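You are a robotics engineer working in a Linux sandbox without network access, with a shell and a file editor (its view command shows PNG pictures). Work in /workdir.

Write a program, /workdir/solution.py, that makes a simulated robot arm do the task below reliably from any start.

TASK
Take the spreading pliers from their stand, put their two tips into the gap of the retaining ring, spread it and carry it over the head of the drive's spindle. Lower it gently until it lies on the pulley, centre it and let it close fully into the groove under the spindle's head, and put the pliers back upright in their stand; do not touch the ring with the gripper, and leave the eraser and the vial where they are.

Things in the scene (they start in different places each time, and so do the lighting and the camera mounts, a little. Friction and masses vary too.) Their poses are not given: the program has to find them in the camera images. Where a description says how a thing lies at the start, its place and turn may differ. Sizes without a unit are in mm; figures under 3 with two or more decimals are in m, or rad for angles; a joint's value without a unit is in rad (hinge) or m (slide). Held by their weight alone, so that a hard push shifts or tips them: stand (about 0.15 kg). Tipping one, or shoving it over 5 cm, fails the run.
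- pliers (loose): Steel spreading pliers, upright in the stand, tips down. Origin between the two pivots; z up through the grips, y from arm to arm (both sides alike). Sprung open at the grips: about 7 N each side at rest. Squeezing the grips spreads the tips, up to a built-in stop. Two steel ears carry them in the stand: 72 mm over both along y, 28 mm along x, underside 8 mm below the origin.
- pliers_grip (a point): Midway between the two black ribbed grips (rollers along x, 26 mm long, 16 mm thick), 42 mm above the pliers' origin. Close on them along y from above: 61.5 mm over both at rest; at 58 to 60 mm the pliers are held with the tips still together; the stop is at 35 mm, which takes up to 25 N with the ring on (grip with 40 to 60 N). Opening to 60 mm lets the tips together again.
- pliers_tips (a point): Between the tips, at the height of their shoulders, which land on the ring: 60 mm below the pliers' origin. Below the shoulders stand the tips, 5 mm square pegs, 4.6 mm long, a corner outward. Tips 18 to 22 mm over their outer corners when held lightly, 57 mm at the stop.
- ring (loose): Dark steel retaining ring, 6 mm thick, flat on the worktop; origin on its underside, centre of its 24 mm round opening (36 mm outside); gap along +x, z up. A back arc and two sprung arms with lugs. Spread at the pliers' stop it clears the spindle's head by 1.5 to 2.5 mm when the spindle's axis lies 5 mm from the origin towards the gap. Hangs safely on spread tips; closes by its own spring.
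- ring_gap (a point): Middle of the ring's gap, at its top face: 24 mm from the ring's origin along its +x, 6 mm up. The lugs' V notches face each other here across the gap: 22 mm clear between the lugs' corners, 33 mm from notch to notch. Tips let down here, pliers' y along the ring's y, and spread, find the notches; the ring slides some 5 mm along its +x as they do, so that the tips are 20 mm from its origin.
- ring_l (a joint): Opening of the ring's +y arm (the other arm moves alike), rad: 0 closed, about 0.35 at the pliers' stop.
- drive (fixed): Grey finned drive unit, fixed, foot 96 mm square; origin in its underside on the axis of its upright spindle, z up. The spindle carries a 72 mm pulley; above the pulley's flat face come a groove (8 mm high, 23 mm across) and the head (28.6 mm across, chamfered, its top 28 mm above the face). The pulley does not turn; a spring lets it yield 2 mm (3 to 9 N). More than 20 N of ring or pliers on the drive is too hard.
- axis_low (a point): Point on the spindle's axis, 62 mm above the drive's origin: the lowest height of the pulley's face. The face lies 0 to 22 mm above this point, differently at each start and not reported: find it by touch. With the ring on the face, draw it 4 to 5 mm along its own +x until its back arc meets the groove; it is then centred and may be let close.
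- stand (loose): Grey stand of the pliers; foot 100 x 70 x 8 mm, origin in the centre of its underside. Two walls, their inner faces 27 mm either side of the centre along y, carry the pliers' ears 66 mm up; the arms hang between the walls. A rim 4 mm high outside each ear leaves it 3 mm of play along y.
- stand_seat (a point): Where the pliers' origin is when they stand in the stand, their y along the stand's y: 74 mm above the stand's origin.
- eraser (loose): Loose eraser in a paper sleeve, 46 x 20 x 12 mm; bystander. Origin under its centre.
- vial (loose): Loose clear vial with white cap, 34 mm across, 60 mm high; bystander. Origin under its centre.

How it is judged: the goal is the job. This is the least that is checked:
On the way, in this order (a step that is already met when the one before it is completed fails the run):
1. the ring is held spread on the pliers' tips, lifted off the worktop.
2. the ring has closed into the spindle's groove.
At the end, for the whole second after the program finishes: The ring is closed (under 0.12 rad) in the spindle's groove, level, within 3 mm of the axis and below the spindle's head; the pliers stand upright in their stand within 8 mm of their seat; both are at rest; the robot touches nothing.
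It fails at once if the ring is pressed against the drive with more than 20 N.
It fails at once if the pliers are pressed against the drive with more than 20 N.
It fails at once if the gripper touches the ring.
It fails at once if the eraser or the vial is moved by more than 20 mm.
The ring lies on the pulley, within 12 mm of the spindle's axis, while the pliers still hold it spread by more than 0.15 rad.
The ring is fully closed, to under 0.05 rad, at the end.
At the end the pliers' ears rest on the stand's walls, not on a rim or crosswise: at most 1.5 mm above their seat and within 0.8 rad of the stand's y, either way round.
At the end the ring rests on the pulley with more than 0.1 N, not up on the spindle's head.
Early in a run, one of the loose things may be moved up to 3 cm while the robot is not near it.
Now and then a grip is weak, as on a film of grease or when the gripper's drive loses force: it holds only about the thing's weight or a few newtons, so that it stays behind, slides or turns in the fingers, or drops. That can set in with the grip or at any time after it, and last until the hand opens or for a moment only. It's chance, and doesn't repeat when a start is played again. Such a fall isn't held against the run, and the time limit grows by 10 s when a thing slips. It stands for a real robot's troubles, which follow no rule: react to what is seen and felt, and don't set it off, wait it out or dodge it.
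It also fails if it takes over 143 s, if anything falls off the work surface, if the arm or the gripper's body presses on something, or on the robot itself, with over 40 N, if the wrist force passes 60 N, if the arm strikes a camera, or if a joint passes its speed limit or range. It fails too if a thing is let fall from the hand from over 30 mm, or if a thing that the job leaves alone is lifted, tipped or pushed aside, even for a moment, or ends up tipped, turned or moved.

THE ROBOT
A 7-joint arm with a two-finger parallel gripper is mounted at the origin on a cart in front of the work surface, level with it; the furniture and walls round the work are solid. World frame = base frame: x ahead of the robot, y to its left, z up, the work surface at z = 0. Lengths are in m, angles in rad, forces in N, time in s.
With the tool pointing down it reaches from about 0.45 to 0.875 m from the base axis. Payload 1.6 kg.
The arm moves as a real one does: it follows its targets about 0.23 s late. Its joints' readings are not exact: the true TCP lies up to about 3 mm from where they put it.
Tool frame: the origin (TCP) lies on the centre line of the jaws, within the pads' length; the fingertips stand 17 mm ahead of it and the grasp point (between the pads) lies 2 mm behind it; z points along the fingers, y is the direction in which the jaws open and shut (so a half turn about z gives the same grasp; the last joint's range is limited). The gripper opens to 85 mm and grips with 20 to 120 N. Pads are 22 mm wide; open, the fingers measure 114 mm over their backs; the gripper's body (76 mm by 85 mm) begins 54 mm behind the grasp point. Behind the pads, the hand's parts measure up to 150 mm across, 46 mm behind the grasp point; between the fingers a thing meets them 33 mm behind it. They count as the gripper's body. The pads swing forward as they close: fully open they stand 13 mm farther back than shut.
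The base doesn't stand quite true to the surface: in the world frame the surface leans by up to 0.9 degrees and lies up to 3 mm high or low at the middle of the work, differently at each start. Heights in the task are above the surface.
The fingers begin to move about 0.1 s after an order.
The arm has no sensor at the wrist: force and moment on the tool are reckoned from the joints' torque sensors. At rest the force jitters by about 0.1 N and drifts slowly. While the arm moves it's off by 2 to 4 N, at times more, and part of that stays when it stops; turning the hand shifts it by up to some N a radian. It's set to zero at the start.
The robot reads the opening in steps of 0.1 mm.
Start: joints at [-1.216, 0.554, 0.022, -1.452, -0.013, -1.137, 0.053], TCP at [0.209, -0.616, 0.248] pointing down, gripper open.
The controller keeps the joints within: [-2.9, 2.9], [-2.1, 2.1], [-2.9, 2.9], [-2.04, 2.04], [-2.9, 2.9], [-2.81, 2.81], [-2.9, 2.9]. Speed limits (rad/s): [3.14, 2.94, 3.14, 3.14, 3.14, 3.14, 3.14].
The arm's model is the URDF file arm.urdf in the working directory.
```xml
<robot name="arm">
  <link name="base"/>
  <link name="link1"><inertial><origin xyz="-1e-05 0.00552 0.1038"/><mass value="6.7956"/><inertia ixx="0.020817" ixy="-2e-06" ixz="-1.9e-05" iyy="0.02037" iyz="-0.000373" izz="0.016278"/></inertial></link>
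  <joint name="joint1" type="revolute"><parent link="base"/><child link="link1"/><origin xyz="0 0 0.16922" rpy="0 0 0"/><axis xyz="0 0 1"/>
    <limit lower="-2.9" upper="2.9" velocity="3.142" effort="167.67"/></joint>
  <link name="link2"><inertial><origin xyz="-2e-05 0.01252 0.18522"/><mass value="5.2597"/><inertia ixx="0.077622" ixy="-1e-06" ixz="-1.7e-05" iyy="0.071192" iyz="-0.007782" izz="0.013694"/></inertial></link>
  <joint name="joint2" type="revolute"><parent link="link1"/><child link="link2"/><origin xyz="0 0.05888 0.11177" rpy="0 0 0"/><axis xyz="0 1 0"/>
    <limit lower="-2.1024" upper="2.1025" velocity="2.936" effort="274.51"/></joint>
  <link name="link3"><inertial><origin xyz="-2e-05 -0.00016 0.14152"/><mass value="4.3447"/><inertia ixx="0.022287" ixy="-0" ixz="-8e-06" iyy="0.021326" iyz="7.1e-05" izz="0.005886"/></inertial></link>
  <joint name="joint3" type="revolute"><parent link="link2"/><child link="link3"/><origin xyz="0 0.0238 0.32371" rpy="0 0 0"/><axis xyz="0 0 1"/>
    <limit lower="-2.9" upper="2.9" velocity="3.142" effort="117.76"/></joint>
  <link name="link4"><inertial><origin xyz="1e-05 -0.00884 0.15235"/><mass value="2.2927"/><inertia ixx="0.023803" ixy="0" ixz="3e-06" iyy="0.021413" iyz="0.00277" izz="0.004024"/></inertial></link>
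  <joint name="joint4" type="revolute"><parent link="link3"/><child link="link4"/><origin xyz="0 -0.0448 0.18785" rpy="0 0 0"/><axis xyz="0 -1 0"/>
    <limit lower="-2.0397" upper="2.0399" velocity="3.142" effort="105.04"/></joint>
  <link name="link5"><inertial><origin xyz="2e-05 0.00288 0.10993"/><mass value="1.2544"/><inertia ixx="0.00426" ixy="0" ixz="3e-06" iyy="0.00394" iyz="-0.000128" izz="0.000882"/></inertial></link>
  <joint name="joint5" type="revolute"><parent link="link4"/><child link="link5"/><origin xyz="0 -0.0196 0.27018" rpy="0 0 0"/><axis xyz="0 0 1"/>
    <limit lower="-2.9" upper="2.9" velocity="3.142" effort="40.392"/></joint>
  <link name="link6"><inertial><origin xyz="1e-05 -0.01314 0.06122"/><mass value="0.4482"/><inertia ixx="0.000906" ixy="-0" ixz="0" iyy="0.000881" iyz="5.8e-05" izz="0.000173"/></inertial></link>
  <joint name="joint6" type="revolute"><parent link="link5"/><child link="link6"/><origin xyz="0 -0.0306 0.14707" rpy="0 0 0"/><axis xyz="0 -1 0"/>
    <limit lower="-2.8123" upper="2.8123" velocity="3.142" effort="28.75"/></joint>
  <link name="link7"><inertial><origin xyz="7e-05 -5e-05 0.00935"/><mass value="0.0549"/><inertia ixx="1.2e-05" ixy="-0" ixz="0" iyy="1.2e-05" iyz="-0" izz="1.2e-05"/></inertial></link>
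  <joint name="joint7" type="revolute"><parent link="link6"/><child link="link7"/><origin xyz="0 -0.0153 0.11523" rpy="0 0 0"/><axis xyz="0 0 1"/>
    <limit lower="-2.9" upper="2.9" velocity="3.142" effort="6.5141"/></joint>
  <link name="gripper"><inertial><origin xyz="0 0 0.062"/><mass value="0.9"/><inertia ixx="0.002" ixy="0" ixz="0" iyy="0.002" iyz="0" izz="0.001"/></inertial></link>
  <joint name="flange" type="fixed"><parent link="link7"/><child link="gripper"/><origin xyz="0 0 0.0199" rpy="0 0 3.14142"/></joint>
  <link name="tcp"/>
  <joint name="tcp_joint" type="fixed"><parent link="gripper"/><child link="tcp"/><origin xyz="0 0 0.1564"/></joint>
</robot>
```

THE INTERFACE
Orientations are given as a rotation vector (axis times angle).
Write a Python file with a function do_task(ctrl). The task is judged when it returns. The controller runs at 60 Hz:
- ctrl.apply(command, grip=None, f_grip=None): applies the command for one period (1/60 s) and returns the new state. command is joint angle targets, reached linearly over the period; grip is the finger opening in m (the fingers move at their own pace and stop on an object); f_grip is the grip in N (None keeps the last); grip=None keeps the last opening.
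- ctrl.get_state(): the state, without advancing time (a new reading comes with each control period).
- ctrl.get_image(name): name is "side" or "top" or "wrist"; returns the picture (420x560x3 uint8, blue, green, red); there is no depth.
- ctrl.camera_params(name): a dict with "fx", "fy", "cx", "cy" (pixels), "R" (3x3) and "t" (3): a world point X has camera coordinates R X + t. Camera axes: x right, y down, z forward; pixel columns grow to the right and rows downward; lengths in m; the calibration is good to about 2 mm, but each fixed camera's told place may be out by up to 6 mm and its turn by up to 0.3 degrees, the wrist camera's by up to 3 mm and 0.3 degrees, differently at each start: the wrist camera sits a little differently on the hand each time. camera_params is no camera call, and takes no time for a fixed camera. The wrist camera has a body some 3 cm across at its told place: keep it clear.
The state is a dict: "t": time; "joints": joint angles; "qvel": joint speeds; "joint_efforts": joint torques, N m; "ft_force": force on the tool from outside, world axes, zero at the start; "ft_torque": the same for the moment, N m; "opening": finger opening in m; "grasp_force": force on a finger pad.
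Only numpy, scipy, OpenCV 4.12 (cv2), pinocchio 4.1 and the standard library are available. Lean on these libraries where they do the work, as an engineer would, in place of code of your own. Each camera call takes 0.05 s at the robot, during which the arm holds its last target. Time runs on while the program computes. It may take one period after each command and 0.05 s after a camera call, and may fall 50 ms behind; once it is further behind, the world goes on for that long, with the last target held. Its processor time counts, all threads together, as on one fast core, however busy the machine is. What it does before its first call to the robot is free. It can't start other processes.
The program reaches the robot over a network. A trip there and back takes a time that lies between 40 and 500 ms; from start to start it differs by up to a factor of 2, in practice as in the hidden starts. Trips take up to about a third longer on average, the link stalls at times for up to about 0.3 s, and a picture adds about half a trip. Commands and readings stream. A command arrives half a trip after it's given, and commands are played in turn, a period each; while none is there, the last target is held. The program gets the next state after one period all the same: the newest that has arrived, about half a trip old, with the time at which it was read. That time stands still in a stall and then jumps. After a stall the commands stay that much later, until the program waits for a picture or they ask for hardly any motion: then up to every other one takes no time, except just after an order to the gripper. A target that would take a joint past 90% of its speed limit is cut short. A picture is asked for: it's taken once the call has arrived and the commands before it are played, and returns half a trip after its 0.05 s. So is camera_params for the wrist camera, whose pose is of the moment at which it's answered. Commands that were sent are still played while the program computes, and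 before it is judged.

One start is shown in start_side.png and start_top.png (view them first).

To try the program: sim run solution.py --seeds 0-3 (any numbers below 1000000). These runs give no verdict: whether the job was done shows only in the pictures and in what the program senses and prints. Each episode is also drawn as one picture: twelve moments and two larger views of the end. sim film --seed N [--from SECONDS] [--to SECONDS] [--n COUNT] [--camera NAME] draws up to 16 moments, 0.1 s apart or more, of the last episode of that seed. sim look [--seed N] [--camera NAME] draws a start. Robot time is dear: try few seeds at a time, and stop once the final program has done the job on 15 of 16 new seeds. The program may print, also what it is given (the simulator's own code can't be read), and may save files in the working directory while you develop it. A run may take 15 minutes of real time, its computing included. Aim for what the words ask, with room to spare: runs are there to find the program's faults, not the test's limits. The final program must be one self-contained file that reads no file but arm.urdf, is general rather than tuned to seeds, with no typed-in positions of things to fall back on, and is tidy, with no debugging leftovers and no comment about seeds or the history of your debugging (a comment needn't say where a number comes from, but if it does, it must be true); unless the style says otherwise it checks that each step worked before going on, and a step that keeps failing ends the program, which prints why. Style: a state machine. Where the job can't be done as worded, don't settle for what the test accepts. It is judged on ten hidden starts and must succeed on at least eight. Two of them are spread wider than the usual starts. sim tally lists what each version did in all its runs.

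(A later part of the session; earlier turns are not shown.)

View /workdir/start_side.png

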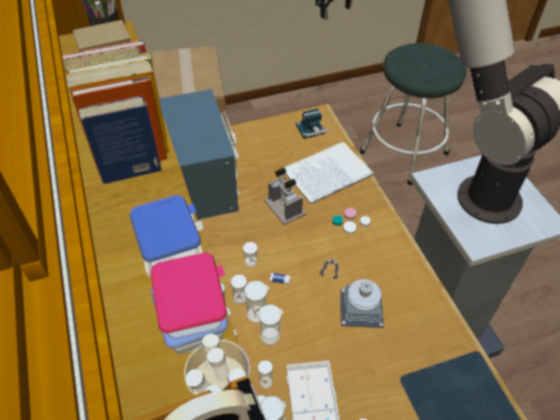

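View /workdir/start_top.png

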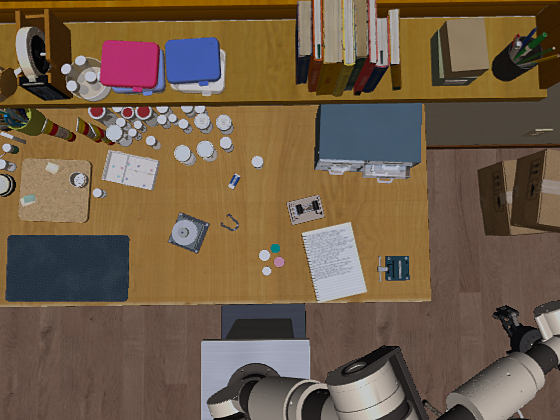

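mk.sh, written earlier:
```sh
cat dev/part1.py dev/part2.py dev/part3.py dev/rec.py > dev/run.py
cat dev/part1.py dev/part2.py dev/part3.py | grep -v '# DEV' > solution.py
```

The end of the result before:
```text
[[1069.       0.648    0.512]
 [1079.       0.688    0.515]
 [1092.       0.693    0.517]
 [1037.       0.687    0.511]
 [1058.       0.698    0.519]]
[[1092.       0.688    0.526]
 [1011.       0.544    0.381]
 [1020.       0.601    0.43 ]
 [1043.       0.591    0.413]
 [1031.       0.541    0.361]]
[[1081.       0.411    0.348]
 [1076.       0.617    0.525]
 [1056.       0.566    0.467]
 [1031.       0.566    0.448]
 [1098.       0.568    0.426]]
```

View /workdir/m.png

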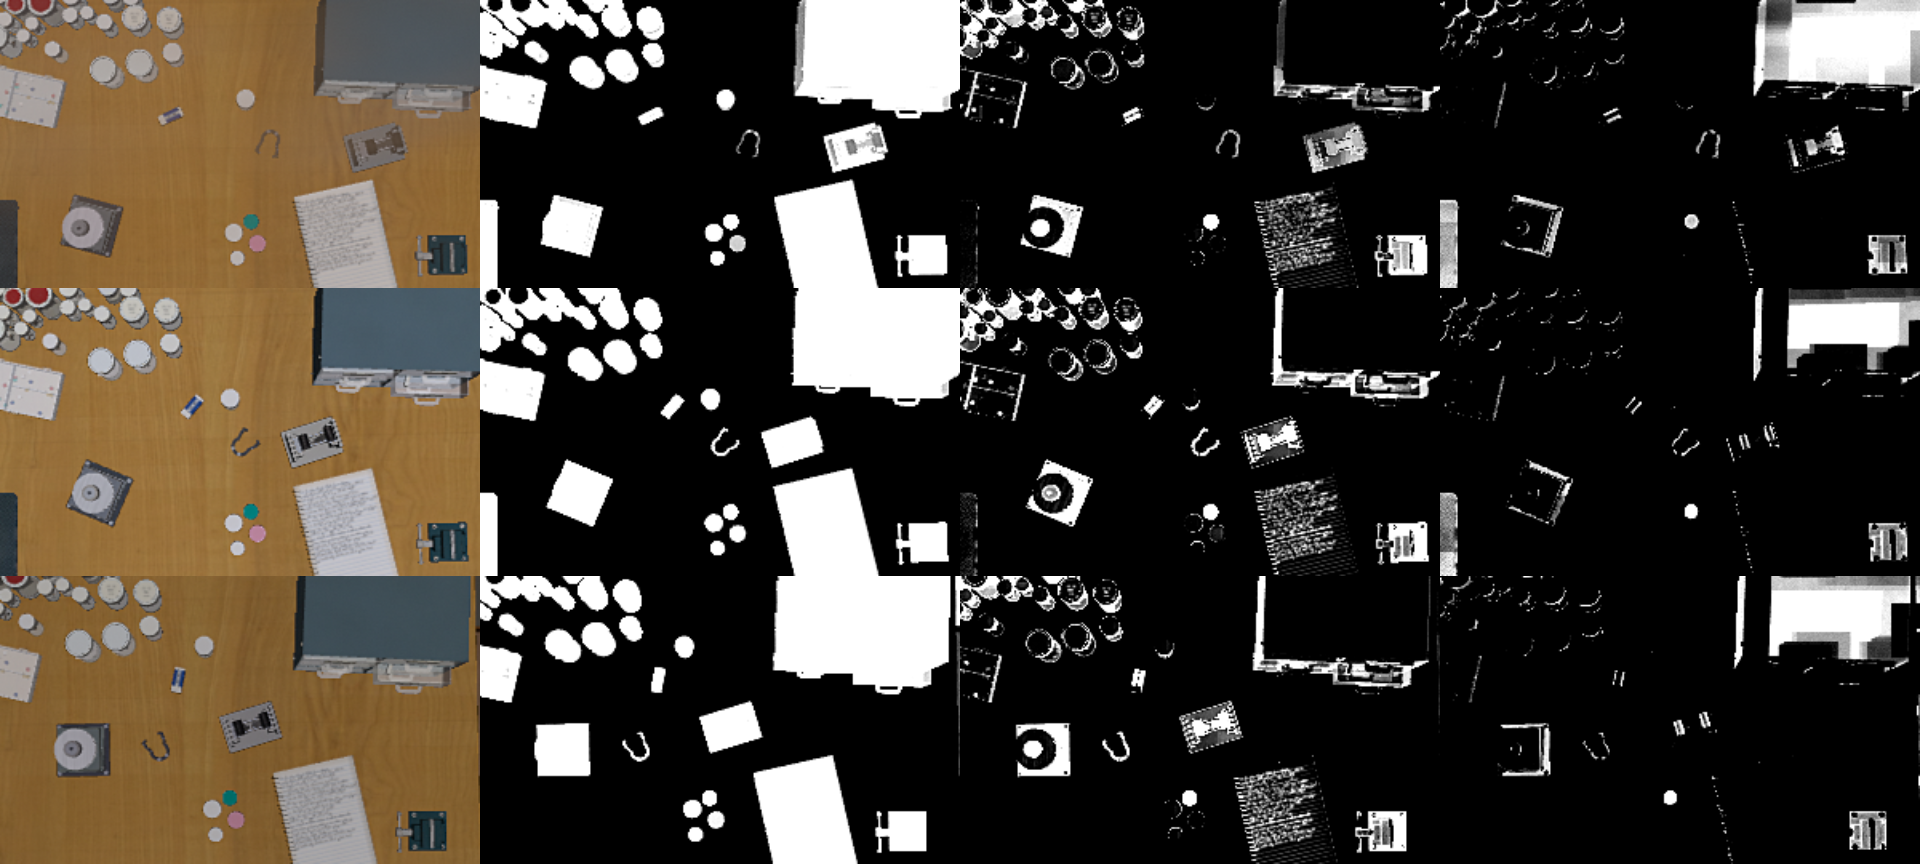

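```bash
cd /workdir; PYTHONPATH=dev python3 - <<'E'
from ed import ed
s=open('dev/part1.py').read()
a=s.index('        # Dark parts are judged');b=s.index('        self.rising_outward')
s=s[:a]+'''        self.maps = {"grey": grey, "dark": np.clip(2 - 2 * red, 0, 2),
                     "pale": np.clip(blue, 0, 1.2) * grey}
'''+s[b:]
open('dev/part1.py','w').write(s)
ed('dev/part1.py','''RING_LAYERS = [(4 * MM, "steel", [line[:, :2] for line in both_sides(RING_ARM)]
                + [np.vstack(RING_BACK)[:, :2]], 7 * MM)]''','''RING_PLAN = [line[:, :2] for line in both_sides(RING_ARM) + [np.vstack(RING_BACK)]]
RING_LAYERS = [(4 * MM, "grey", RING_PLAN, 7 * MM), (4 * MM, "dark", RING_PLAN, 7 * MM)]''','"black"','"dark"','1.4 - 1.8 * tint','1.6 - 2 * tint',
'''    def plan(self''','''    def blank(self, solid):
        """Take a part that has been found out of the maps used for searching."""
        for layer in self.maps.values():
            cv2.fillConvexPoly(layer, cv2.convexHull(np.int32(self.project(solid))), 0)

    def plan(self''')
ed('dev/t5.py',"v=View(im,lens,cam);a=","v=View(im,lens,cam);[v.blank(b) for b in B];a=","row=[]","row=[];B=[]","        row+=","        B.append(transform(frame(p),1.15*(DRIVE_FOOT if per==90 else STAND_FOOT)))\n        row+=","('grey','steel','black')","('grey','pale','pale')")
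E
python3 dev/t5.py
```

```text
[[1069.       0.647    0.511]
 [1079.       0.687    0.514]
 [1092.       0.693    0.517]
 [1037.       0.688    0.51 ]
 [1067.       0.68     0.501]]
[[1081.       0.525    0.512]
 [1056.       0.769    0.583]
 [1016.       0.708    0.495]
 [1002.       0.942    0.722]
 [1053.       0.745    0.521]]
[[1081.       0.317    0.314]
 [1098.       0.474    0.295]
 [1024.       0.514    0.315]
 [1077.       0.531    0.32 ]
 [1065.       0.563    0.344]]
```

```bash
cd /workdir; PYTHONPATH=dev python3 - <<'E'
from ed import ed
ed('dev/part1.py','''        self.maps = {"grey": grey, "dark": np.clip(2 - 2 * red, 0, 2),
''','''        width = 2 * round(8 * MM * lens["fx"] / camera.translation[Z]) + 1
        thin = cv2.morphologyEx(grey, cv2.MORPH_TOPHAT, disc(width))
        self.maps = {"grey": grey, "thin": thin, "dark": np.clip(2 - 2 * red, 0, 2),
''','(4 * MM, "grey", RING','(4 * MM, "thin", RING',
'cv2.getStructuringElement(cv2.MORPH_ELLIPSE, (2 * round(band / cell) + 1,) * 2)','disc(2 * round(band / cell) + 1)',
'''class View:''','''def disc(width):
    return cv2.getStructuringElement(cv2.MORPH_ELLIPSE, (width, width))


class View:''',
'for z, name, polygons, band in','for z, name, polygons, band, weight in','np.maximum(match, 0)','np.maximum(match, 0) ** weight','scores.max() ** (1 / len(layers))','scores.max() ** (1 / sum(layer.weight for layer in layers))')
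s=open('dev/part1.py').read()
a=s.index('# For the search');b=s.index('# -------------------------------------------------------------------------------------')
s=s[:a]+'''def footprint(solid):
    return cv2.convexHull(np.float32(solid[:, :2]))[:, 0]


# A layer of a search template: polygons that stand out from a band around them in one of View.maps.
Layer = namedtuple("Layer", "z map polygons band weight")
RING_PLAN = [line[:, :2] for line in both_sides(RING_ARM) + [np.vstack(RING_BACK)]]
RING_LAYERS = [Layer(4 * MM, "thin", RING_PLAN, 7 * MM, 1),
               Layer(4 * MM, "dark", RING_PLAN, 7 * MM, 1)]
STAND_LAYERS = [Layer(6 * MM, "grey", [footprint(STAND_FOOT)], 12 * MM, 4),
                Layer(SEAT_HEIGHT + GRIP_HEIGHT, "dark", list(map(footprint, GRIPS)), 8 * MM, 1)]
DRIVE_LAYERS = [Layer(10 * MM, "grey", [footprint(DRIVE_FOOT)], 12 * MM, 1),
                Layer(FACE_HEIGHT, "pale", [arc(36 * MM)[:, :2]], 10 * MM, 1)]


'''+s[b:]
open('dev/part1.py','w').write(s)
E
python3 dev/t5.py
```

```text
[[1069.       0.647    0.511]
 [1079.       0.687    0.514]
 [1092.       0.693    0.517]
 [1037.       0.688    0.51 ]
 [1067.       0.68     0.501]]
[[1081.       0.655    0.633]
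 [1002.       0.917    0.796]
 [1031.       0.715    0.584]
 [1092.       0.941    0.802]
 [1032.       0.806    0.652]]
[[1081.       0.317    0.214]
 [1098.       0.474    0.199]
 [1034.       0.564    0.258]
 [1017.       0.56     0.247]
 [1024.       0.514    0.197]]
```

```bash
cd /workdir; cat > dev/t6.py <<'E'
exec(open('dev/t4.py').read().split('def f(v)')[0])
for s in (1081,1002,1031,1092):
    v=View(cv2.imread(f'data/top/{s}.png'),lens,cam)
    for i in range(3):
        a=((.3,-.45),(.85,.5),np.radians(np.arange(0,180,12)),2*MM);p,sc=v.search(STAND_LAYERS,*a)
        print(s,p[:2],round(sc,2),v.search(STAND_LAYERS[:1],p[:2]-.09,p[:2]+.09,[p[YAW]],2*MM)[1]);v.blank(transform(frame(p),1.3*STAND_FOOT))
E
python3 dev/t6.py
```

```text
1081 [ 0.578 -0.288] 0.66 0.7900708
1081 [ 0.384 -0.436] 0.63 0.74424523
1081 [0.436 0.238] 0.42 0.6611819
1002 [ 0.558 -0.2  ] 0.92 0.90992284
1002 [ 0.354 -0.45 ] 0.8 0.7478918
1002 [0.55  0.126] 0.42 0.526518
1031 [ 0.558 -0.36 ] 0.71 0.743372
1031 [ 0.382 -0.432] 0.58 0.6797115
1031 [0.476 0.246] 0.44 0.63225174
1092 [ 0.56 -0.07] 0.94 0.9203927
1092 [ 0.352 -0.45 ] 0.8 0.76378024
1092 [0.79  0.414] 0.41 0.472243
```

```bash
cd /workdir; PYTHONPATH=dev python3 - <<'E'
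from ed import ed
ed('dev/part1.py','''        """Best match of a layered template within a rectangle of the worktop: (pose, score)."""
        size = tuple(int(n) for n in (np.asarray(high) - low)[:2] / cell)
        half = int(85 * MM / cell)
        scores = np.ones((len(yaws), size[1], size[0]), np.float32)
''','''        """Best match of a template with its origin between two corners: (pose, score)."""
        low = np.asarray(low)
        columns, rows = (int(n) for n in (high - low) / cell)
        half = int(85 * MM / cell)
        scores = np.ones((len(yaws), rows, columns), np.float32)
''','self.plan(name, z, low, size, cell)','self.plan(name, z, low - half * cell, (columns + 2 * half, rows + 2 * half), cell)',
'''                kernel = inside / inside.sum() - around / around.sum()
                match = cv2.filter2D(plan, -1, kernel[top:top + height, left:left + width],
                                     anchor=(half - left, half - top))
''','''                kernel = np.float32(inside / inside.sum() - around / around.sum())
                match = cv2.matchTemplate(
                    plan[top:top + height + rows - 1, left:left + width + columns - 1],
                    kernel[top:top + height, left:left + width], cv2.TM_CCORR)
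''','''    def blank(self, solid):
        """Take a part that has been found out of the maps used for searching."""
        for layer in self.maps.values():
            cv2.fillConvexPoly(layer, cv2.convexHull(np.int32(self.project(solid))), 0)

''','','''        """Leave out of the fits whatever lies behind these convex solids."""''','''        """Leave whatever lies behind these convex solids out of searches and fits."""''',
'''True, 1, 2 * margin)
''','''True, 1, 2 * margin + 1)
''','margin=5','margin=3','cv2.warpPerspective(self.maps[name], warp','cv2.warpPerspective(self.maps[name] * (1 - self.hidden), warp','RING_GAP = np.array([24, 0, 6]) * MM\n','',
'RING_LUG =','RING_HULL = np.vstack([box((-18,), (-10, 10), (0, 6)), box((-10,), (-18, 18), (0, 6)),\n                       box((32,), (-22, 22), (0, 6))])\nRING_LUG =')
ed('dev/part2.py','1.2 * RATE','1.5 * RATE','a rise within a second','a rise over its recent past','self.opening, self.grip_force = 85 * MM, 50.0','self.opening = self.state["opening"]','self.opening, self.grip_force)','self.opening, self.GRIP_FORCE)','    SETTLE_TIME = 0.45\n','    SETTLE_TIME = 0.45\n    GRIP_FORCE = 50.0\n')
E
cat > dev/part3.py <<'E'


# ------------------------------------------------------------------------------------------- job

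WORK_AREA = (0.35, -0.42), (0.8, 0.45)              # corners of the worktop that is searched
TRAVEL_HEIGHT, VIEWING_HEIGHT = 0.245, 0.22         # of the hand, with and without the pliers
HELD_PLIERS = frame(make_pose([0, 0, -36 * MM]))    # in the hand: grips in the middle of the pads
OPEN, LIGHT_HOLD, FULL_SQUEEZE = 74 * MM, 58.5 * MM, 30 * MM
TIPS_IN_GAP = np.array([25, 0, 6]) * MM             # these three in the ring's frame
TIPS_IN_OPENING = np.array([0, 0, 6]) * MM
AXIS_IN_SPREAD_RING = np.array([5, 0, 0]) * MM
TOUCH_SPEED, TOUCH_FORCE, BLOCKED_FORCE = 1.5 * MM, 5.0, 7.0
LIGHT_PRESSURE, RELIEF = 2.5, 0.12 * MM             # the hand rises by RELIEF per s and excess N
MAX_FAILURES = 4

# Squeezing lowers the pliers in the hand and draws the ring's origin towards the tips.
SQUEEZE_OPENINGS = np.array([32, 35, 40, 46, 52, 60]) * MM
PLIERS_DESCENT = np.array([6.7, 6.3, 5.3, 3.8, 2.2, -0.6]) * MM
TIPS_DESCENT = np.array([4.9, 4.7, 4.4, 3.7, 2.4, -0.6]) * MM
RING_APPROACH = np.array([5.0, 4.7, 2.6, 1.0, 0.0, 0.0]) * MM

# What a fit may change, and by about how much.
UPRIGHT = {X: 10 * MM, Y: 10 * MM, Z: 10 * MM, YAW: 0.2}
ON_ITS_PLANE = {X: 5 * MM, Y: 5 * MM, YAW: 0.1, SPREAD: 0.2}
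IN_HAND = {X: 5 * MM, Y: 3 * MM, Z: 5 * MM, ROLL: 0.05, PITCH: 0.1, YAW: 0.02}
IN_STAND = {X: 10 * MM, Y: 5 * MM, ROLL: 0.02, YAW: 0.2}


def placed(solids, placement):
    return [transform(placement, solid) for solid in solids]


def squeezed(opening):
    """Shift of the pliers in the hand between a light hold and the given opening."""
    return frame(make_pose([0, 0, -np.interp(opening, SQUEEZE_OPENINGS, PLIERS_DESCENT)]))


def better(*fits):
    return max(fits, key=lambda result: result[1])


class Room:
    """The free worktop round the ring, as distances to the nearest other thing."""

    EARS = np.array([(x, y, 0) for x in (-14, 0, 14) for y in range(-36, 37, 6)]) * MM

    def __init__(self, view, ring):
        self.ring, self.corner = ring, ring[:2] - 0.13
        view.hide(placed([RING_HULL], frame(ring)), 2)
        taken = np.uint8(view.plan("grey", ring[Z] + 4 * MM, self.corner, (260, 260), MM) > 0.6)
        taken = cv2.morphologyEx(taken, cv2.MORPH_OPEN, disc(5))
        self.distances = np.minimum(cv2.distanceTransform(1 - taken, cv2.DIST_L2, 5), 100) * MM

    def clearance(self, points):
        """Least distance from points in the ring's frame to another thing."""
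        cells = np.int32((transform(frame(self.ring), points)[:, :2] - self.corner) / MM)
        return self.distances[cells[:, 1], cells[:, 0]].min()

    def enough(self):
        print("   room", self.clearance(self.EARS + TIPS_IN_GAP))  # DEV
        return self.clearance(self.EARS + TIPS_IN_GAP) > 3 * MM

    def way_out(self):
        """The hand's yaw and the shift with which to drag the ring clear by its opening."""
        def ears(turn):
            return transform(frame(make_pose(TIPS_IN_OPENING, turn)), self.EARS)

        turn = max(np.radians(np.arange(-75, 91, 15)),
                   key=lambda turn: min(self.clearance(ears(turn)), 8 * MM) - MM * abs(turn))
        needed = np.vstack([self.EARS + TIPS_IN_GAP, ears(turn), RING_HULL])
        shifts = [length * MM * heading(angle) for length in range(8, 41, 4)
                  for angle in np.radians(np.arange(0, 360, 15))]
        shift = max(shifts, key=lambda shift: (min(self.clearance(needed + shift), 12 * MM)
                                               - 0.1 * np.linalg.norm(shift)))
        return self.ring[YAW] + np.pi + turn, frame(self.ring).rotation @ shift


class Job:
    """The state machine. Each state is a method that returns the next one (None at the end)."""

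    def __init__(self, ctrl):
        self.robot = Robot(ctrl)
        self.robot.opening = OPEN
        self.parked = self.robot.pose.copy()
        self.spindle = self.stand = self.ring = None    # poses in the world; None until found
        self.decoys = []            # solids round things that were mistaken for a part
        self.room = None
        self.pliers = None          # placement in the hand at a light hold; None when not held
        self.ring_axis = None       # frame in the hand where the spindle has to pass the ring
        self.spindle_measured = False
        self.ring_fitted = False
        self.given_up = False

    def run(self):
        state, failures = self.survey, Counter()
        while state is not None:
            print(f"{self.robot.state['t']:6.1f} s  {state.__name__}")
            try:
                state = state()
            except StepFailed as failure:
                print(f"          failed: {failure}")
                failures[state] += 1
                if failures[state] < MAX_FAILURES:
                    state = failure.resume or state
                else:
                    state = self.give_up(state, failure)
        if not self.given_up:
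            print("Done: the ring is in the groove and the pliers are in their stand.")

    def give_up(self, state, failure):
        """End the job, after putting the pliers away if they are held without the ring."""
        print(f"Giving up: {state.__name__} keeps failing: {failure}")
        self.given_up = True
        bare_pliers = self.pliers is not None and self.robot.opening > LIGHT_HOLD - MM
        return self.return_pliers if bare_pliers and state != self.return_pliers else None

    # ------------------------------------------------------------------------------------ states

    def survey(self):
        """Find the missing parts roughly, with the arm out of the top camera's way."""
        if not np.allclose(self.robot.pose, self.parked):
            self.rise()
            self.robot.move(self.parked)
        view = self.robot.look_from_top()
        view.hide(self.decoys, 0)

        def find(name, layers, symmetry):
            yaws = np.radians(np.arange(0, symmetry, 12))
            pose, score = view.search(layers, *WORK_AREA, yaws, 2 * MM)
            if score < 0.2:
                raise StepFailed(f"the top camera does not see the {name}")
            return pose

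        if not self.spindle_measured:
            self.spindle = find("drive", DRIVE_LAYERS, 90) + make_pose([0, 0, FACE_HEIGHT])
        view.hide(placed([DRIVE_FOOT - [0, 0, FACE_HEIGHT]], frame(self.spindle)), 2)
        if self.stand is None:
            self.stand = find("stand", STAND_LAYERS, 180)
            # Of its two like sides, take the one that keeps the camera away from the furniture.
            self.stand[YAW] = np.pi + wrap(self.stand[YAW], np.pi)
        view.hide(placed([STAND_FOOT], frame(self.stand)), 2)
        if self.ring is None:
            self.ring = find("ring", RING_LAYERS, 360)
        return self.find_stand if self.spindle_measured else self.measure_spindle

    def measure_spindle(self):
        """See the spindle from opposite sides, which also tells where the camera sits."""
        robot = self.robot
        bearing = np.arctan2(self.spindle[Y], self.spindle[X])
        looks = []
        for side in (np.pi / 2, -np.pi / 2):
            robot.move(robot.posture([np.r_[self.spindle[:2], VIEWING_HEIGHT]], [bearing + side]))
            looks.append(robot.look())
        views, hands = zip(*looks)
        guess, _ = views[0].search(DRIVE_LAYERS, self.spindle[:2] - 0.03, self.spindle[:2] + 0.03,
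                                   [self.spindle[YAW]], MM)
        guess[Z] = FACE_HEIGHT
        slack = {X: 10 * MM, Y: 10 * MM, Z: 20 * MM}
        guess, _ = fit(spindle_edges, views[:1], guess, slack, reach=12)
        spindle, agreement = fit(spindle_edges, views, guess, slack, reach=16, hands=hands)
        if agreement < 0.65:
            raise StepFailed("the spindle is not seen clearly", self.survey)
        self.spindle, self.spindle_measured = spindle, True
        robot.mount = hands[0].inverse() * views[0].camera
        return self.find_stand

    def find_stand(self):
        self.robot.opening, self.pliers = OPEN, None
        self.travel(self.seat(), self.stand[YAW])
        view, _ = self.robot.look()
        try:
            self.locate_stand(view)
        except StepFailed as failure:
            self.decoys += placed([STAND_FOOT], frame(self.stand))
            self.stand = None
            raise StepFailed(str(failure), self.survey) from None
        return self.take_pliers

    def take_pliers(self):
        robot = self.robot
        self.bring(HELD_PLIERS, self.seat() + [0, 0, 45 * MM], self.stand[YAW])
        pliers = self.look_at_seated_pliers(self.find_stand)
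        swing = np.array([0, 0, 1.5 * MM])  # of the pads, from meeting the grips to holding them
        self.bring(HELD_PLIERS, pliers[:3] - swing, pliers[YAW], speed=0.12)
        robot.move(robot.pose, opening=64 * MM, least=0.5)
        robot.shift(swing, opening=LIGHT_HOLD, least=0.7)
        robot.hold(0.2)
        self.pliers = HELD_PLIERS
        return self.lift_pliers

    def lift_pliers(self):
        self.rise()
        self.look_with_pliers()
        if self.ring_fitted or self.given_up or self.ring is None:
            return self.return_pliers
        self.check_grip()
        return self.find_ring

    def find_ring(self):
        """Look at the ring from nearly straight above, where nothing hides it."""
        self.travel(frame(self.ring).act(TIPS_IN_GAP) - TIPS, self.ring[YAW] + np.pi, back=25 * MM)
        view, _ = self.look_with_pliers()
        self.check_grip()
        guess, _ = view.search(RING_LAYERS, self.ring[:2] - 0.06, self.ring[:2] + 0.06,
                               np.radians(np.arange(0, 360, 8)), MM)
        ring, agreement = fit(ring_edges, [view], guess, UPRIGHT)
        if agreement < 0.6:
            self.decoys += placed([RING_HULL], frame(self.ring))
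            self.ring = None
            raise StepFailed("the ring is not where it was seen", self.return_pliers)
        self.ring, self.room = ring, Room(view, ring)
        return self.insert_tips if self.room.enough() else self.drag_ring_clear

    def drag_ring_clear(self):
        """Pull the ring away from a neighbour that the pliers would hit."""
        yaw, shift = self.room.way_out()
        self.lower_tips(TIPS_IN_OPENING, yaw)
        self.robot.shift([0, 0, MM])
        self.robot.shift(shift, speed=0.025)
        self.robot.shift([0, 0, 10 * MM], speed=0.03)
        self.ring = self.ring + make_pose(shift)
        raise StepFailed("the ring had too little room and has been moved", self.find_ring)

    def insert_tips(self):
        self.lower_tips(TIPS_IN_GAP, self.ring[YAW] + np.pi)
        view, hand = self.look_with_pliers()
        self.locate_ring(view, self.ring, ON_ITS_PLANE, self.find_ring)
        miss = frame(self.ring).actInv(hand.act(self.pliers.act(TIPS))) - TIPS_IN_GAP
        print("   miss", miss * 1e3)  # DEV
        if np.abs(miss).max() > 2.8 * MM:
            raise StepFailed("the tips are not down in the ring's gap", self.find_ring)
        return self.spread_ring

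    def spread_ring(self):
        self.squeeze(FULL_SQUEEZE)
        self.robot.shift([0, 0, 15 * MM], speed=0.04)
        self.look_with_ring()
        return self.carry_ring

    def carry_ring(self):
        robot = self.robot
        self.rise()
        lowest = self.spindle[:3] - [25 * MM, 0, self.ring_axis.translation[Z]]
        pose = robot.posture([lowest], robot.pose[YAW] + np.radians(np.arange(0, 360, 30)))
        pose[:3] = (np.r_[self.spindle[:2], TRAVEL_HEIGHT]
                    - self.ring_axis.translation[X] * heading(pose[YAW]))
        robot.move(pose, speed=0.3)
        self.look_with_ring()
        return self.align_ring

    def align_ring(self):
        """Hold the ring just above the head and line it up with the spindle's axis."""
        robot = self.robot
        hover = HEAD_HEIGHT + 5 * MM
        if robot.pose[Z] < self.landing_height() + hover:
            robot.move_to_height(self.landing_height() + hover, speed=0.03)
        self.bring(self.ring_axis, self.spindle[:3] + [0, 0, hover], robot.pose[YAW], speed=0.08)
        for _ in range(4):
            view, hand = self.look_with_ring()
            self.locate_spindle(view)
            miss = (hand * self.ring_axis).translation - self.spindle[:3]
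            print("   miss", miss * 1e3)  # DEV
            if np.linalg.norm(miss[:2]) < 0.7 * MM:
                return self.lower_ring
            robot.shift(-0.8 * miss * [1, 1, 0])
        raise StepFailed("the ring does not come to rest over the spindle")

    def lower_ring(self):
        """Ease the ring over the head's chamfer, pass the head and feel for the pulley."""
        robot, landing = self.robot, self.landing_height()
        blocked = (robot.feel_down(landing + HEAD_HEIGHT - 5 * MM, 4 * MM, BLOCKED_FORCE)
                   or robot.feel_down(landing + 3.5 * MM, 8 * MM, BLOCKED_FORCE))
        robot.hold(0.6)
        if not blocked:
            robot.feel_down(landing - 4 * MM, TOUCH_SPEED, TOUCH_FORCE)
        print("   landing", blocked, (robot.pose[Z] - landing) * 1e3)  # DEV
        view, _ = self.look_with_ring(self.align_ring)
        print("   pressure", robot.pressure())  # DEV
        self.locate_spindle(view, self.align_ring)
        if self.ring[Z] - self.spindle[Z] > 2.2 * MM:
            raise StepFailed("the ring stops short of the pulley", self.align_ring)
        robot.shift([0, 0, np.clip(robot.pressure() - LIGHT_PRESSURE, 0, 8) * 0.25 * MM])
        return self.centre_ring

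    def centre_ring(self):
        """Draw the ring in until its back arc meets the groove; the pliers flex as it drags."""
        along = heading(self.ring[YAW])
        for _ in range(3):
            self.robot.shift(along * (along @ (self.spindle - self.ring)[:3]), speed=8 * MM)
            if self.look_at_groove()[X] < 1.0 * MM:
                return self.close_ring
        raise StepFailed("the ring cannot be drawn to the axis")

    def close_ring(self):
        self.squeeze(LIGHT_HOLD)
        self.ring[SPREAD] = 0.0
        if np.linalg.norm(self.look_at_groove()) > 2.0 * MM or self.ring[SPREAD] > 0.035:
            self.robot.shift([0, 0, MM])
            self.squeeze(46 * MM)
            self.ring[SPREAD] = 0.1
            raise StepFailed("the ring has not closed fully", self.centre_ring)
        return self.withdraw_tips

    def withdraw_tips(self):
        self.robot.shift([0, 0, 8 * MM], speed=0.025)
        self.rise()
        if np.linalg.norm(self.look_at_groove()) > 2.5 * MM or self.ring[SPREAD] > 0.045:
            raise StepFailed("the ring did not stay closed in the groove")
        self.ring_fitted = True
        return self.return_pliers

    def return_pliers(self):
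        robot = self.robot
        if robot.opening < LIGHT_HOLD - MM:
            robot.move(robot.pose, opening=LIGHT_HOLD, least=1.0)
        self.travel(self.seat(), self.stand[YAW], back=15 * MM)
        view, _ = self.look_with_pliers()
        self.locate_stand(view)
        self.bring(self.pliers, self.seat() + [0, 0, 75 * MM], self.stand[YAW])
        self.bring(self.pliers, self.seat() + [0, 0, 6 * MM], self.stand[YAW], speed=0.1)
        robot.hold(0.4)
        robot.feel_down(robot.pose[Z] - 10 * MM, 2 * MM, TOUCH_FORCE)
        return self.release_pliers

    def release_pliers(self):
        robot = self.robot
        robot.move(robot.pose, opening=OPEN, least=1.0)
        self.pliers = None
        robot.shift([0, 0, 50 * MM], speed=0.12)
        pliers = self.look_at_seated_pliers(self.find_stand)
        miss = np.abs(frame(self.stand).actInv(pliers[:3]))
        print("   seat", miss * 1e3, pliers[3:6] - self.stand[3:6])  # DEV
        if miss[X] > 5.5 * MM or miss[Y] > 3.3 * MM or abs(pliers[ROLL]) > 0.035:
            raise StepFailed("the pliers are not seated in the stand", self.take_pliers)
        if self.ring_fitted or self.given_up:
            return None
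        return self.survey if self.ring is None else self.take_pliers

    # ------------------------------------------------------------------------------------ moving

    def seat(self):
        return self.stand[:3] + [0, 0, SEAT_HEIGHT]

    def landing_height(self):
        """The hand's height at which the ring is expected to meet the pulley."""
        return self.spindle[Z] - frame(self.robot.pose).rotation[Z] @ self.ring_axis.translation

    def rise(self):
        if self.robot.pose[Z] < (VIEWING_HEIGHT if self.pliers is None else TRAVEL_HEIGHT) - MM:
            self.robot.move_to_height(TRAVEL_HEIGHT, speed=0.2)

    def travel(self, position, yaw, back=0.0):
        """Go over a position, in a posture that can bring the pliers' origin down to it.

        The hand stays `back` short of it, so that the camera sees past the pliers.
        """
        self.rise()
        above = np.r_[position[:2], TRAVEL_HEIGHT] - back * heading(yaw)
        self.robot.move(self.robot.posture([above, position - HELD_PLIERS.translation], [yaw]))

    def bring(self, held, position, yaw, **options):
        """Move so that a frame held in the hand stands upright at the position and yaw."""
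        now = self.robot.pose
        goal = pose_of(frame(make_pose(position, yaw)) * held.inverse(), now[ELBOW])
        goal[YAW] = now[YAW] + wrap(goal[YAW] - now[YAW])
        self.robot.move(goal, **options)

    def lower_tips(self, point, yaw):
        """Let the tips down at a point of the ring until the shoulders land."""
        def hover(height, speed):
            self.bring(self.pliers, frame(self.ring).act(point) - TIPS + [0, 0, height], yaw,
                       speed=speed)

        self.travel(frame(self.ring).act(point) - TIPS, yaw)
        hover(30 * MM, 0.15)
        view, _ = self.look_with_pliers()
        self.check_grip()
        ring, agreement = fit(ring_edges, [view], self.ring, UPRIGHT)
        if agreement > 0.6:     # from this low, a tall neighbour may hide the ring
            self.ring = ring
        hover(3.5 * MM, 0.045)
        self.robot.hold(0.4)
        if not self.robot.feel_down(self.robot.pose[Z] - 8 * MM, TOUCH_SPEED, TOUCH_FORCE):
            raise StepFailed("the pliers give way on meeting the ring", self.return_pliers)

    def squeeze(self, opening):
        """Work the pliers while moving the hand so that the ring's origin stays where it is."""
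        robot = self.robot
        steps = max(2, round(abs(opening - robot.opening) / (12 * MM) * RATE))
        ramp = np.linspace(robot.opening, opening, steps)
        lead = 8    # periods by which the arm follows its orders later than the fingers do

        def offset(width):
            forward = np.interp(width, SQUEEZE_OPENINGS, RING_APPROACH) * heading(robot.pose[YAW])
            return make_pose(forward + [0, 0, np.interp(width, SQUEEZE_OPENINGS, TIPS_DESCENT)])

        base = robot.pose - offset(robot.opening)
        for ahead, width in zip(np.pad(ramp, (0, lead), "edge"), np.pad(ramp, (lead, 0), "edge")):
            base[Z] += RELIEF * max(0.0, robot.pressure() - LIGHT_PRESSURE) / RATE
            robot.opening = width
            robot.step(base + offset(ahead))
        robot.hold(0.2)

    # ----------------------------------------------------------------------------------- looking

    def locate_stand(self, view, resume=None):
        stand, agreement = fit(stand_edges, [view], self.stand, UPRIGHT, reach=10)
        if agreement < 0.75:
            yaws = self.stand[YAW] + np.radians(np.arange(-40, 41, 5))
            guess, _ = view.search(STAND_LAYERS[:2 if self.pliers is None else 1],
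                                   self.stand[:2] - 0.05, self.stand[:2] + 0.05, yaws, 1.5 * MM)
            stand, agreement = better((stand, agreement),
                                      fit(stand_edges, [view], guess, UPRIGHT, reach=12))
        if agreement < 0.45:
            raise StepFailed("the stand is not seen clearly", resume)
        self.stand = stand

    def locate_ring(self, view, guess, slack, resume=None):
        ring, agreement = fit(ring_edges, [view], guess, slack)
        if agreement < 0.5:
            raise StepFailed("the ring is not seen clearly", resume)
        self.ring = ring

    def locate_spindle(self, view, resume=None):
        spindle, agreement = fit(spindle_edges, [view], self.spindle, {X: 3 * MM, Y: 3 * MM})
        if agreement < 0.35:
            raise StepFailed("the spindle is not seen clearly", resume)
        self.spindle = spindle

    def look_at_seated_pliers(self, resume):
        """Take a picture and measure the stand; returns the pose of the pliers in it."""
        view, _ = self.robot.look()
        self.locate_stand(view, resume)
        guess = make_pose(self.seat(), self.stand[YAW])
        pliers, agreement = fit(grip_edges, [view], guess, IN_STAND, reach=14)
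        if agreement < 0.7:
            guess, _ = view.search(STAND_LAYERS[1:], guess[:2] - 0.025, guess[:2] + 0.025,
                                   guess[YAW] + np.radians(np.arange(-30, 31, 5)), MM)
            guess[Z] = self.seat()[Z]
            pliers, agreement = better((pliers, agreement),
                                       fit(grip_edges, [view], guess, IN_STAND, reach=14))
        if agreement < 0.4:
            raise StepFailed("the pliers are not upright in their stand", resume)
        return pliers

    def look_with_pliers(self, with_ring=False, resume=None):
        """Take a picture, measure how the pliers sit in the hand and mask them out of it."""
        view, hand = self.robot.look()
        if not self.robot.holds_something():
            if with_ring:
                self.ring = None
            raise StepFailed("the pliers are not in the hand", self.find_stand)
        opening = self.robot.state["opening"]
        shape, base = pliers_shape(opening, with_ring), hand * squeezed(opening)
        pose, agreement = fit(shape, [view], pose_of(base * self.pliers), IN_HAND)
        if agreement < 0.45:
            grips = frame(make_pose([0, 0, GRIP_HEIGHT]))
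            slips = [grips * frame(np.array([0, 0, slide, 0, turn, 0])) * grips.inverse()
                     for slide in np.arange(-18, 19, 4.5) * MM
                     for turn in np.arange(-0.4, 0.41, 0.05)]
            guesses = sorted((pose_of(base * HELD_PLIERS * slip) for slip in slips),
                             key=lambda guess: -len(view.match_edges(shape, guess, 3)[1]))
            pose, agreement = better((pose, agreement),
                                     *(fit(shape, [view], guess, IN_HAND) for guess in guesses[:4]))
        print("   pliers", pose_of(base.inverse() * frame(pose))[:6] * 1e3, round(agreement, 2), round(opening * 1e3, 1), round(self.robot.state["grasp_force"], 1))  # DEV
        if agreement < 0.25:
            raise StepFailed("the pliers in the hand are not seen clearly", resume)
        self.pliers = base.inverse() * frame(pose)
        view.hide(placed(EARS + [BRIDGE] + sum(pliers_solids(opening), []), frame(pose)))
        view.hide(placed(both_sides(FINGER + [0, opening / 2, 0]), hand))
        return view, hand

    def check_grip(self):
        """Pliers that have slid or turned in the fingers go back to be gripped afresh."""
        if np.linalg.norm(self.pliers.act(TIPS) - HELD_PLIERS.act(TIPS)) > 7 * MM:
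            raise StepFailed("the pliers have slipped in the fingers", self.return_pliers)

    def look_with_ring(self, resume=None):
        """Take a picture and measure the ring that should hang spread on the tips."""
        view, hand = self.look_with_pliers(True, resume)
        guess = pose_of(hand * squeezed(FULL_SQUEEZE) * self.pliers * RING_ON_TIPS, FULL_SPREAD)
        ring, agreement = fit(ring_edges, [view], guess, {**ON_ITS_PLANE, Z: 0.3 * MM})
        print("   ring", pose_of(hand.inverse() * frame(ring), ring[6]) * 1e3, round(agreement, 2))  # DEV
        if agreement < 0.5 or ring[SPREAD] < 0.28:
            self.ring = None
            raise StepFailed("the ring is not spread on the tips", self.return_pliers)
        self.ring = ring
        axis = hand.actInv(frame(ring).act(AXIS_IN_SPREAD_RING))
        self.ring_axis = pin.SE3(self.pliers.rotation, axis)
        return view, hand

    def look_at_groove(self):
        """Measure the ring on the pulley; returns where the spindle's axis lies in its frame."""
        view, _ = self.look_with_pliers()
        self.locate_spindle(view)
        view.hide(placed([HEAD], frame(self.spindle)), 2)
        guess = self.ring.copy()
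        guess[:2] = (self.ring[:2] + self.spindle[:2]) / 2
        guess[[Z, ROLL, PITCH]] = self.spindle[Z], 0.0, 0.0
        self.locate_ring(view, guess, ON_ITS_PLANE)
        print("   groove", frame(self.ring).actInv(self.spindle[:3]) * 1e3, self.ring[6])  # DEV
        return frame(self.ring).actInv(self.spindle[:3])[:2]


def do_task(ctrl):
    Job(ctrl).run()
E
sed -i 's/^PAD = /FINGER = /' dev/part1.py
cat > dev/sum.sh <<'E'
grep -E "^seed [0-9]+:|peaks|failed|Giving|Done|saved|Error|landing|seat|room|pressure" o.txt
E
sh dev/mk.sh; sim run dev/run.py --seeds 1081,1031,1072,1093 > o.txt; sh dev/sum.sh
```

```text
seed 1081: ran (78.03 s, 0.91 s of it while the program computed)
  peaks (forces smoothed over 0.04 s; joint_speed as a share of its limit): {'wrist_N': 13.79, 'joint_speed': 0.56}
       room 0.043741092
       landing False 0.3114727020985253
       pressure 6.5028108729104
       seat [ 1.01  0.02 74.  ] [-0.01  0.    0.01]
    Done: the ring is in the groove and the pliers are in their stand.
    saved data/r6626.pkl
seed 1031: ran (81.64 s, 0.88 s of it while the program computed)
  peaks (forces smoothed over 0.04 s; joint_speed as a share of its limit): {'wrist_N': 11.66, 'joint_speed': 0.56}
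       room 0.06291319
       landing False 2.0463994247770234
       pressure 6.9897407355971595
       seat [ 1.45  0.13 74.  ] [-0.  0.  0.]
    Done: the ring is in the groove and the pliers are in their stand.
    saved data/r8249.pkl
seed 1072: ran (81.48 s, 1.02 s of it while the program computed)
  peaks (forces smoothed over 0.04 s; joint_speed as a share of its limit): {'wrist_N': 12.39, 'joint_speed': 0.56}
       room 0.0313938
       landing False 0.09602898935959225
       pressure 4.833733213205191
       seat [ 2.27  0.57 74.  ] [-0.01  0.   -0.  ]
    Done: the ring is in the groove and the pliers are in their stand.
    saved data/r9714.pkl
seed 1093: ran (76.98 s, 0.88 s of it while the program computed)
  peaks (forces smoothed over 0.04 s; joint_speed as a share of its limit): {'wrist_N': 11.42, 'joint_speed': 0.56}
       room 0.04254419
       landing False 1.6350535044513115
       pressure 5.046755743966403
       seat [ 0.93  0.21 74.  ] [-0.    0.    0.01]
    Done: the ring is in the groove and the pliers are in their stand.
    saved data/r7236.pkl
```

```bash
cd /workdir; PYTHONPATH=dev python3 - <<'E'
from ed import ed
ed('dev/part2.py','self.hold(0.05)','self.hold(0.1)')
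ed('dev/part3.py','> 2.2 * MM','> 3 * MM','landing + 3.5 * MM','landing + 4.5 * MM')
E
sh dev/mk.sh
cat > dev/inj.py <<'E'

def _inject(state,delay,ticks,width):
    f=getattr(Job,state); box={}
    def g(self):
        box.setdefault('n',len(self.robot.ctrl.log)); return f(self)
    g.__name__=state; setattr(Job,state,g); a=_Rec.apply
    def ap(s,q,gr=None,fo=None):
        if 'n' in box and delay<=len(s.log)-box['n']<delay+ticks: gr=width
        return a(s,q,gr,fo)
    _Rec.apply=ap
E
(cat dev/run.py dev/inj.py; echo "_inject('take_pliers',0,400,.074)
Room.enough=lambda s:(print('room',s.clearance(s.EARS+TIPS_IN_GAP)),s.clearance(s.EARS+TIPS_IN_GAP)>.007)[1]") > dev/fa.py
(cat dev/run.py dev/inj.py; echo "_inject('carry_ring',5,40,.059)") > dev/fb.py
(cat dev/run.py dev/inj.py; echo "_inject('find_ring',30,4,.0622)") > dev/fc.py
for x in "fa 0" "fb 4" "fc 9"; do set -- $x; sim run dev/$1.py --seeds $2 > o_$1.txt & done; wait; cat o_f?.txt | grep -vE "   (ring|miss) "
```

```text
seed 0: ran (45.84 s, 1.84 s of it while the program computed)
  peaks (forces smoothed over 0.04 s; joint_speed as a share of its limit): {'wrist_N': 12.46, 'joint_speed': 0.56}
  printed:
       0.1 s  survey
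       0.1 s  measure_spindle
      10.5 s  find_stand
      14.4 s  take_pliers
      18.3 s  lift_pliers
       pliers [ 14.56  -0.71 -54.1    2.22 -72.2    2.57] 0.13 74.0 0.0
              failed: the pliers in the hand are not seen clearly
      20.6 s  lift_pliers
       pliers [   7.49   -1.35  -52.67  -13.95 -115.9    -8.23] 0.12 74.0 0.0
              failed: the pliers in the hand are not seen clearly
      22.0 s  lift_pliers
       pliers [   5.39   -3.36  -56.89  -40.82 -138.07  -11.56] 0.13 74.0 0.0
              failed: the pliers in the hand are not seen clearly
      23.5 s  lift_pliers
              failed: the pliers are not in the hand
    Giving up: lift_pliers keeps failing: the pliers are not in the hand
      25.2 s  return_pliers
              failed: the pliers are not in the hand
      26.5 s  find_stand
      27.9 s  take_pliers
      31.7 s  lift_pliers
       pliers [  0.35  -0.66 -34.26  -6.21   1.69  -2.18] 0.76 58.6 7.2
      34.0 s  return_pliers
       pliers [  0.37  -0.66 -34.21  -6.69   1.8   -1.65] 0.75 58.6 7.2
      41.3 s  release_pliers
       seat [ 0.43  1.01 74.  ] [-0.01  0.    0.  ]
    saved data/r4455.pkl
seed 0 drawn, picture: /workdir/pics/film_24_0.png
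1 run
seed 4: ran (129.28 s, 2.12 s of it while the program computed)
  peaks (forces smoothed over 0.04 s; joint_speed as a share of its limit): {'wrist_N': 14.27, 'joint_speed': 0.56}
  printed:
       0.2 s  survey
       0.2 s  measure_spindle
      10.6 s  find_stand
      13.9 s  take_pliers
      17.8 s  lift_pliers
       pliers [ -0.18   0.   -34.77   0.2   -5.92  -1.64] 0.82 58.6 7.2
      20.1 s  find_ring
       pliers [ -0.23   0.   -34.88   0.65  -6.63  -1.51] 0.81 58.6 7.1
       room 0.046350393
      22.4 s  insert_tips
       pliers [ -0.11  -0.   -34.61  -0.45  -1.21  -0.53] 0.74 58.6 7.1
       pliers [  0.01  -0.06 -34.6   -1.46 -11.56  -1.46] 0.66 58.6 8.5
      30.3 s  spread_ring
       pliers [ -0.12  -0.08 -34.45   3.57  -7.07  -4.11] 0.74 32.1 49.7
      34.8 s  carry_ring
       pliers [ -0.35   0.15 -35.14  -6.42  -7.15   4.83] 0.41 32.1 49.8
              failed: the ring is not spread on the tips
      38.2 s  return_pliers
       pliers [ -0.13  -0.   -34.63  -0.04  -5.44  -1.41] 0.79 58.5 7.1
      48.8 s  release_pliers
       seat [ 0.62  1.04 74.  ] [-0.  0.  0.]
      51.6 s  survey
      55.4 s  find_stand
      60.0 s  take_pliers
      63.9 s  lift_pliers
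       pliers [ -0.2    0.03 -34.75   0.98  -6.09  -0.71] 0.81 58.6 7.2
      66.2 s  find_ring
       pliers [ -0.4    0.   -35.12   1.    -8.05  -3.85] 0.8 58.6 7.1
       room 0.046565894
      68.5 s  insert_tips
       pliers [ -0.13   0.04 -34.65   0.51  -3.47  -1.65] 0.77 58.6 7.1
       pliers [ -0.01   0.01 -34.65   0.36 -12.31  -2.18] 0.69 58.6 8.3
      76.8 s  spread_ring
       pliers [ -0.2   -0.01 -34.51   5.43  -8.05  -3.11] 0.76 32.1 49.7
      81.3 s  carry_ring
       pliers [ -0.57   0.23 -35.48  -1.67 -11.81   5.67] 0.71 32.1 49.7
      84.7 s  align_ring
       pliers [ -0.76   0.25 -35.74  -1.35 -13.35   3.1 ] 0.71 32.1 49.7
      86.5 s  lower_ring
       landing False -4.0158918230291665
       pliers [ -0.44   0.11 -35.03  -4.14  -5.19  -1.49] 0.71 32.1 50.0
       pressure 9.217936952056414
      99.0 s  centre_ring
       pliers [ -0.02  -0.02 -35.01  10.14 -12.04  -5.73] 0.58 32.1 49.9
       groove [ 4.33 -0.25  0.  ] 0.33593565085011917
       pliers [  1.21  -0.   -34.96   3.12 -40.3   -3.  ] 0.57 32.1 49.9
       groove [ 4.16 -0.27  0.  ] 0.33492829899265536
       pliers [  2.58  -0.03 -34.86   9.64 -70.71  -6.11] 0.58 32.1 50.0
       groove [ 3.83 -0.32  0.  ] 0.34027418858079467
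              failed: the ring cannot be drawn to the axis
     105.2 s  centre_ring
       pliers [   4.19   -0.03  -34.73    8.99 -106.02   -1.77] 0.6 32.1 50.0
       groove [ 3.41 -0.37  0.  ] 0.34878464249711877
       pliers [   5.41    0.11  -34.58    9.13 -133.97   -4.45] 0.57 32.1 50.1
       groove [-0.61 -0.78  0.  ] 0.3522011670360461
     109.3 s  close_ring
       pliers [   5.68   -0.02  -34.98    0.88 -159.71    0.22] 0.62 58.5 6.5
       groove [ 0.91 -0.36  0.  ] 0.013288511949002173
     113.2 s  withdraw_tips
       pliers [   5.83   -0.05  -34.72   -1.56 -156.04    4.64] 0.69 58.5 7.2
       groove [ 0.84 -0.36  0.  ] 0.01185233163718802
     115.5 s  return_pliers
       pliers [   6.04   -0.12  -34.03   -4.17 -152.89    2.96] 0.73 58.5 7.2
     124.8 s  release_pliers
       seat [ 1.76  1.12 74.  ] [-0.01  0.   -0.  ]
    Done: the ring is in the groove and the pliers are in their stand.
    saved data/r4556.pkl
seed 4 drawn, picture: /workdir/pics/film_22_4.png
1 run
seed 9: ran (96.29 s, 0.96 s of it while the program computed)
  peaks (forces smoothed over 0.04 s; joint_speed as a share of its limit): {'wrist_N': 13.11, 'joint_speed': 0.56}
  printed:
       0.1 s  survey
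       0.1 s  measure_spindle
      10.2 s  find_stand
      14.3 s  take_pliers
      18.1 s  lift_pliers
       pliers [ -0.12   0.56 -34.7    6.3  -11.03  -7.12] 0.75 58.6 7.2
      20.4 s  find_ring
       pliers [  0.08   0.72 -44.2   10.84  -5.     0.54] 0.64 58.6 7.1
              failed: the pliers have slipped in the fingers
      24.1 s  return_pliers
       pliers [  0.02   0.73 -44.47  11.63 -11.6    0.86] 0.78 58.6 7.1
      33.7 s  release_pliers
       seat [ 1.07  0.31 74.  ] [-0.  0.  0.]
      36.5 s  take_pliers
      40.0 s  lift_pliers
       pliers [  0.32   0.54 -35.41   6.23 -10.1   -0.74] 0.74 58.6 7.2
      42.3 s  find_ring
       pliers [  0.23   0.52 -35.31   4.84 -10.43  -2.04] 0.66 58.6 7.1
       room 0.017575199
      45.9 s  insert_tips
       pliers [  0.17   0.54 -35.46   5.75  -4.44  -1.44] 0.69 58.6 7.1
       pliers [  0.22   0.46 -35.38   5.31 -12.74  -2.15] 0.66 58.6 8.3
      53.8 s  spread_ring
       pliers [  0.17   0.8  -35.57  14.16 -13.69  -4.13] 0.73 32.0 49.7
      58.3 s  carry_ring
       pliers [  0.34   0.75 -35.17  16.59 -11.5   -4.8 ] 0.69 32.0 49.7
      61.2 s  align_ring
       pliers [  0.33   0.69 -35.17  16.67 -11.8   -4.9 ] 0.72 32.0 49.7
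      62.9 s  lower_ring
       landing False 1.6441296983372156
       pliers [  0.14   0.85 -35.14  16.18  -3.31  -3.17] 0.71 32.0 49.8
       pressure 4.10897176696513
      72.8 s  centre_ring
       pliers [  0.82   0.8  -35.15  16.84 -11.94  -3.29] 0.6 32.0 49.7
       groove [ 1.24 -0.24  0.  ] 0.34371093330588337
       pliers [  1.25   0.84 -35.02  17.5  -22.47  -4.39] 0.61 32.0 49.7
       groove [ 0.98 -0.48  0.  ] 0.3416734819732962
      76.2 s  close_ring
       pliers [  0.47   0.58 -35.42   6.12 -16.44  -2.23] 0.69 58.5 7.1
       groove [-0.37 -0.01  0.  ] 0.015665170684958707
      80.0 s  withdraw_tips
       pliers [  0.54   0.63 -35.2    5.17 -15.95  -1.9 ] 0.78 58.5 7.1
       groove [-0.37 -0.13  0.  ] 0.01406863233576007
      82.1 s  return_pliers
       pliers [  0.47   0.6  -35.46   7.9  -15.62  -2.21] 0.78 58.5 7.1
      91.9 s  release_pliers
       seat [ 1.01  0.4  74.  ] [-0.  0.  0.]
    Done: the ring is in the groove and the pliers are in their stand.
    saved data/r2199.pkl
seed 9 drawn, picture: /workdir/pics/film_23_9.png
1 run
```

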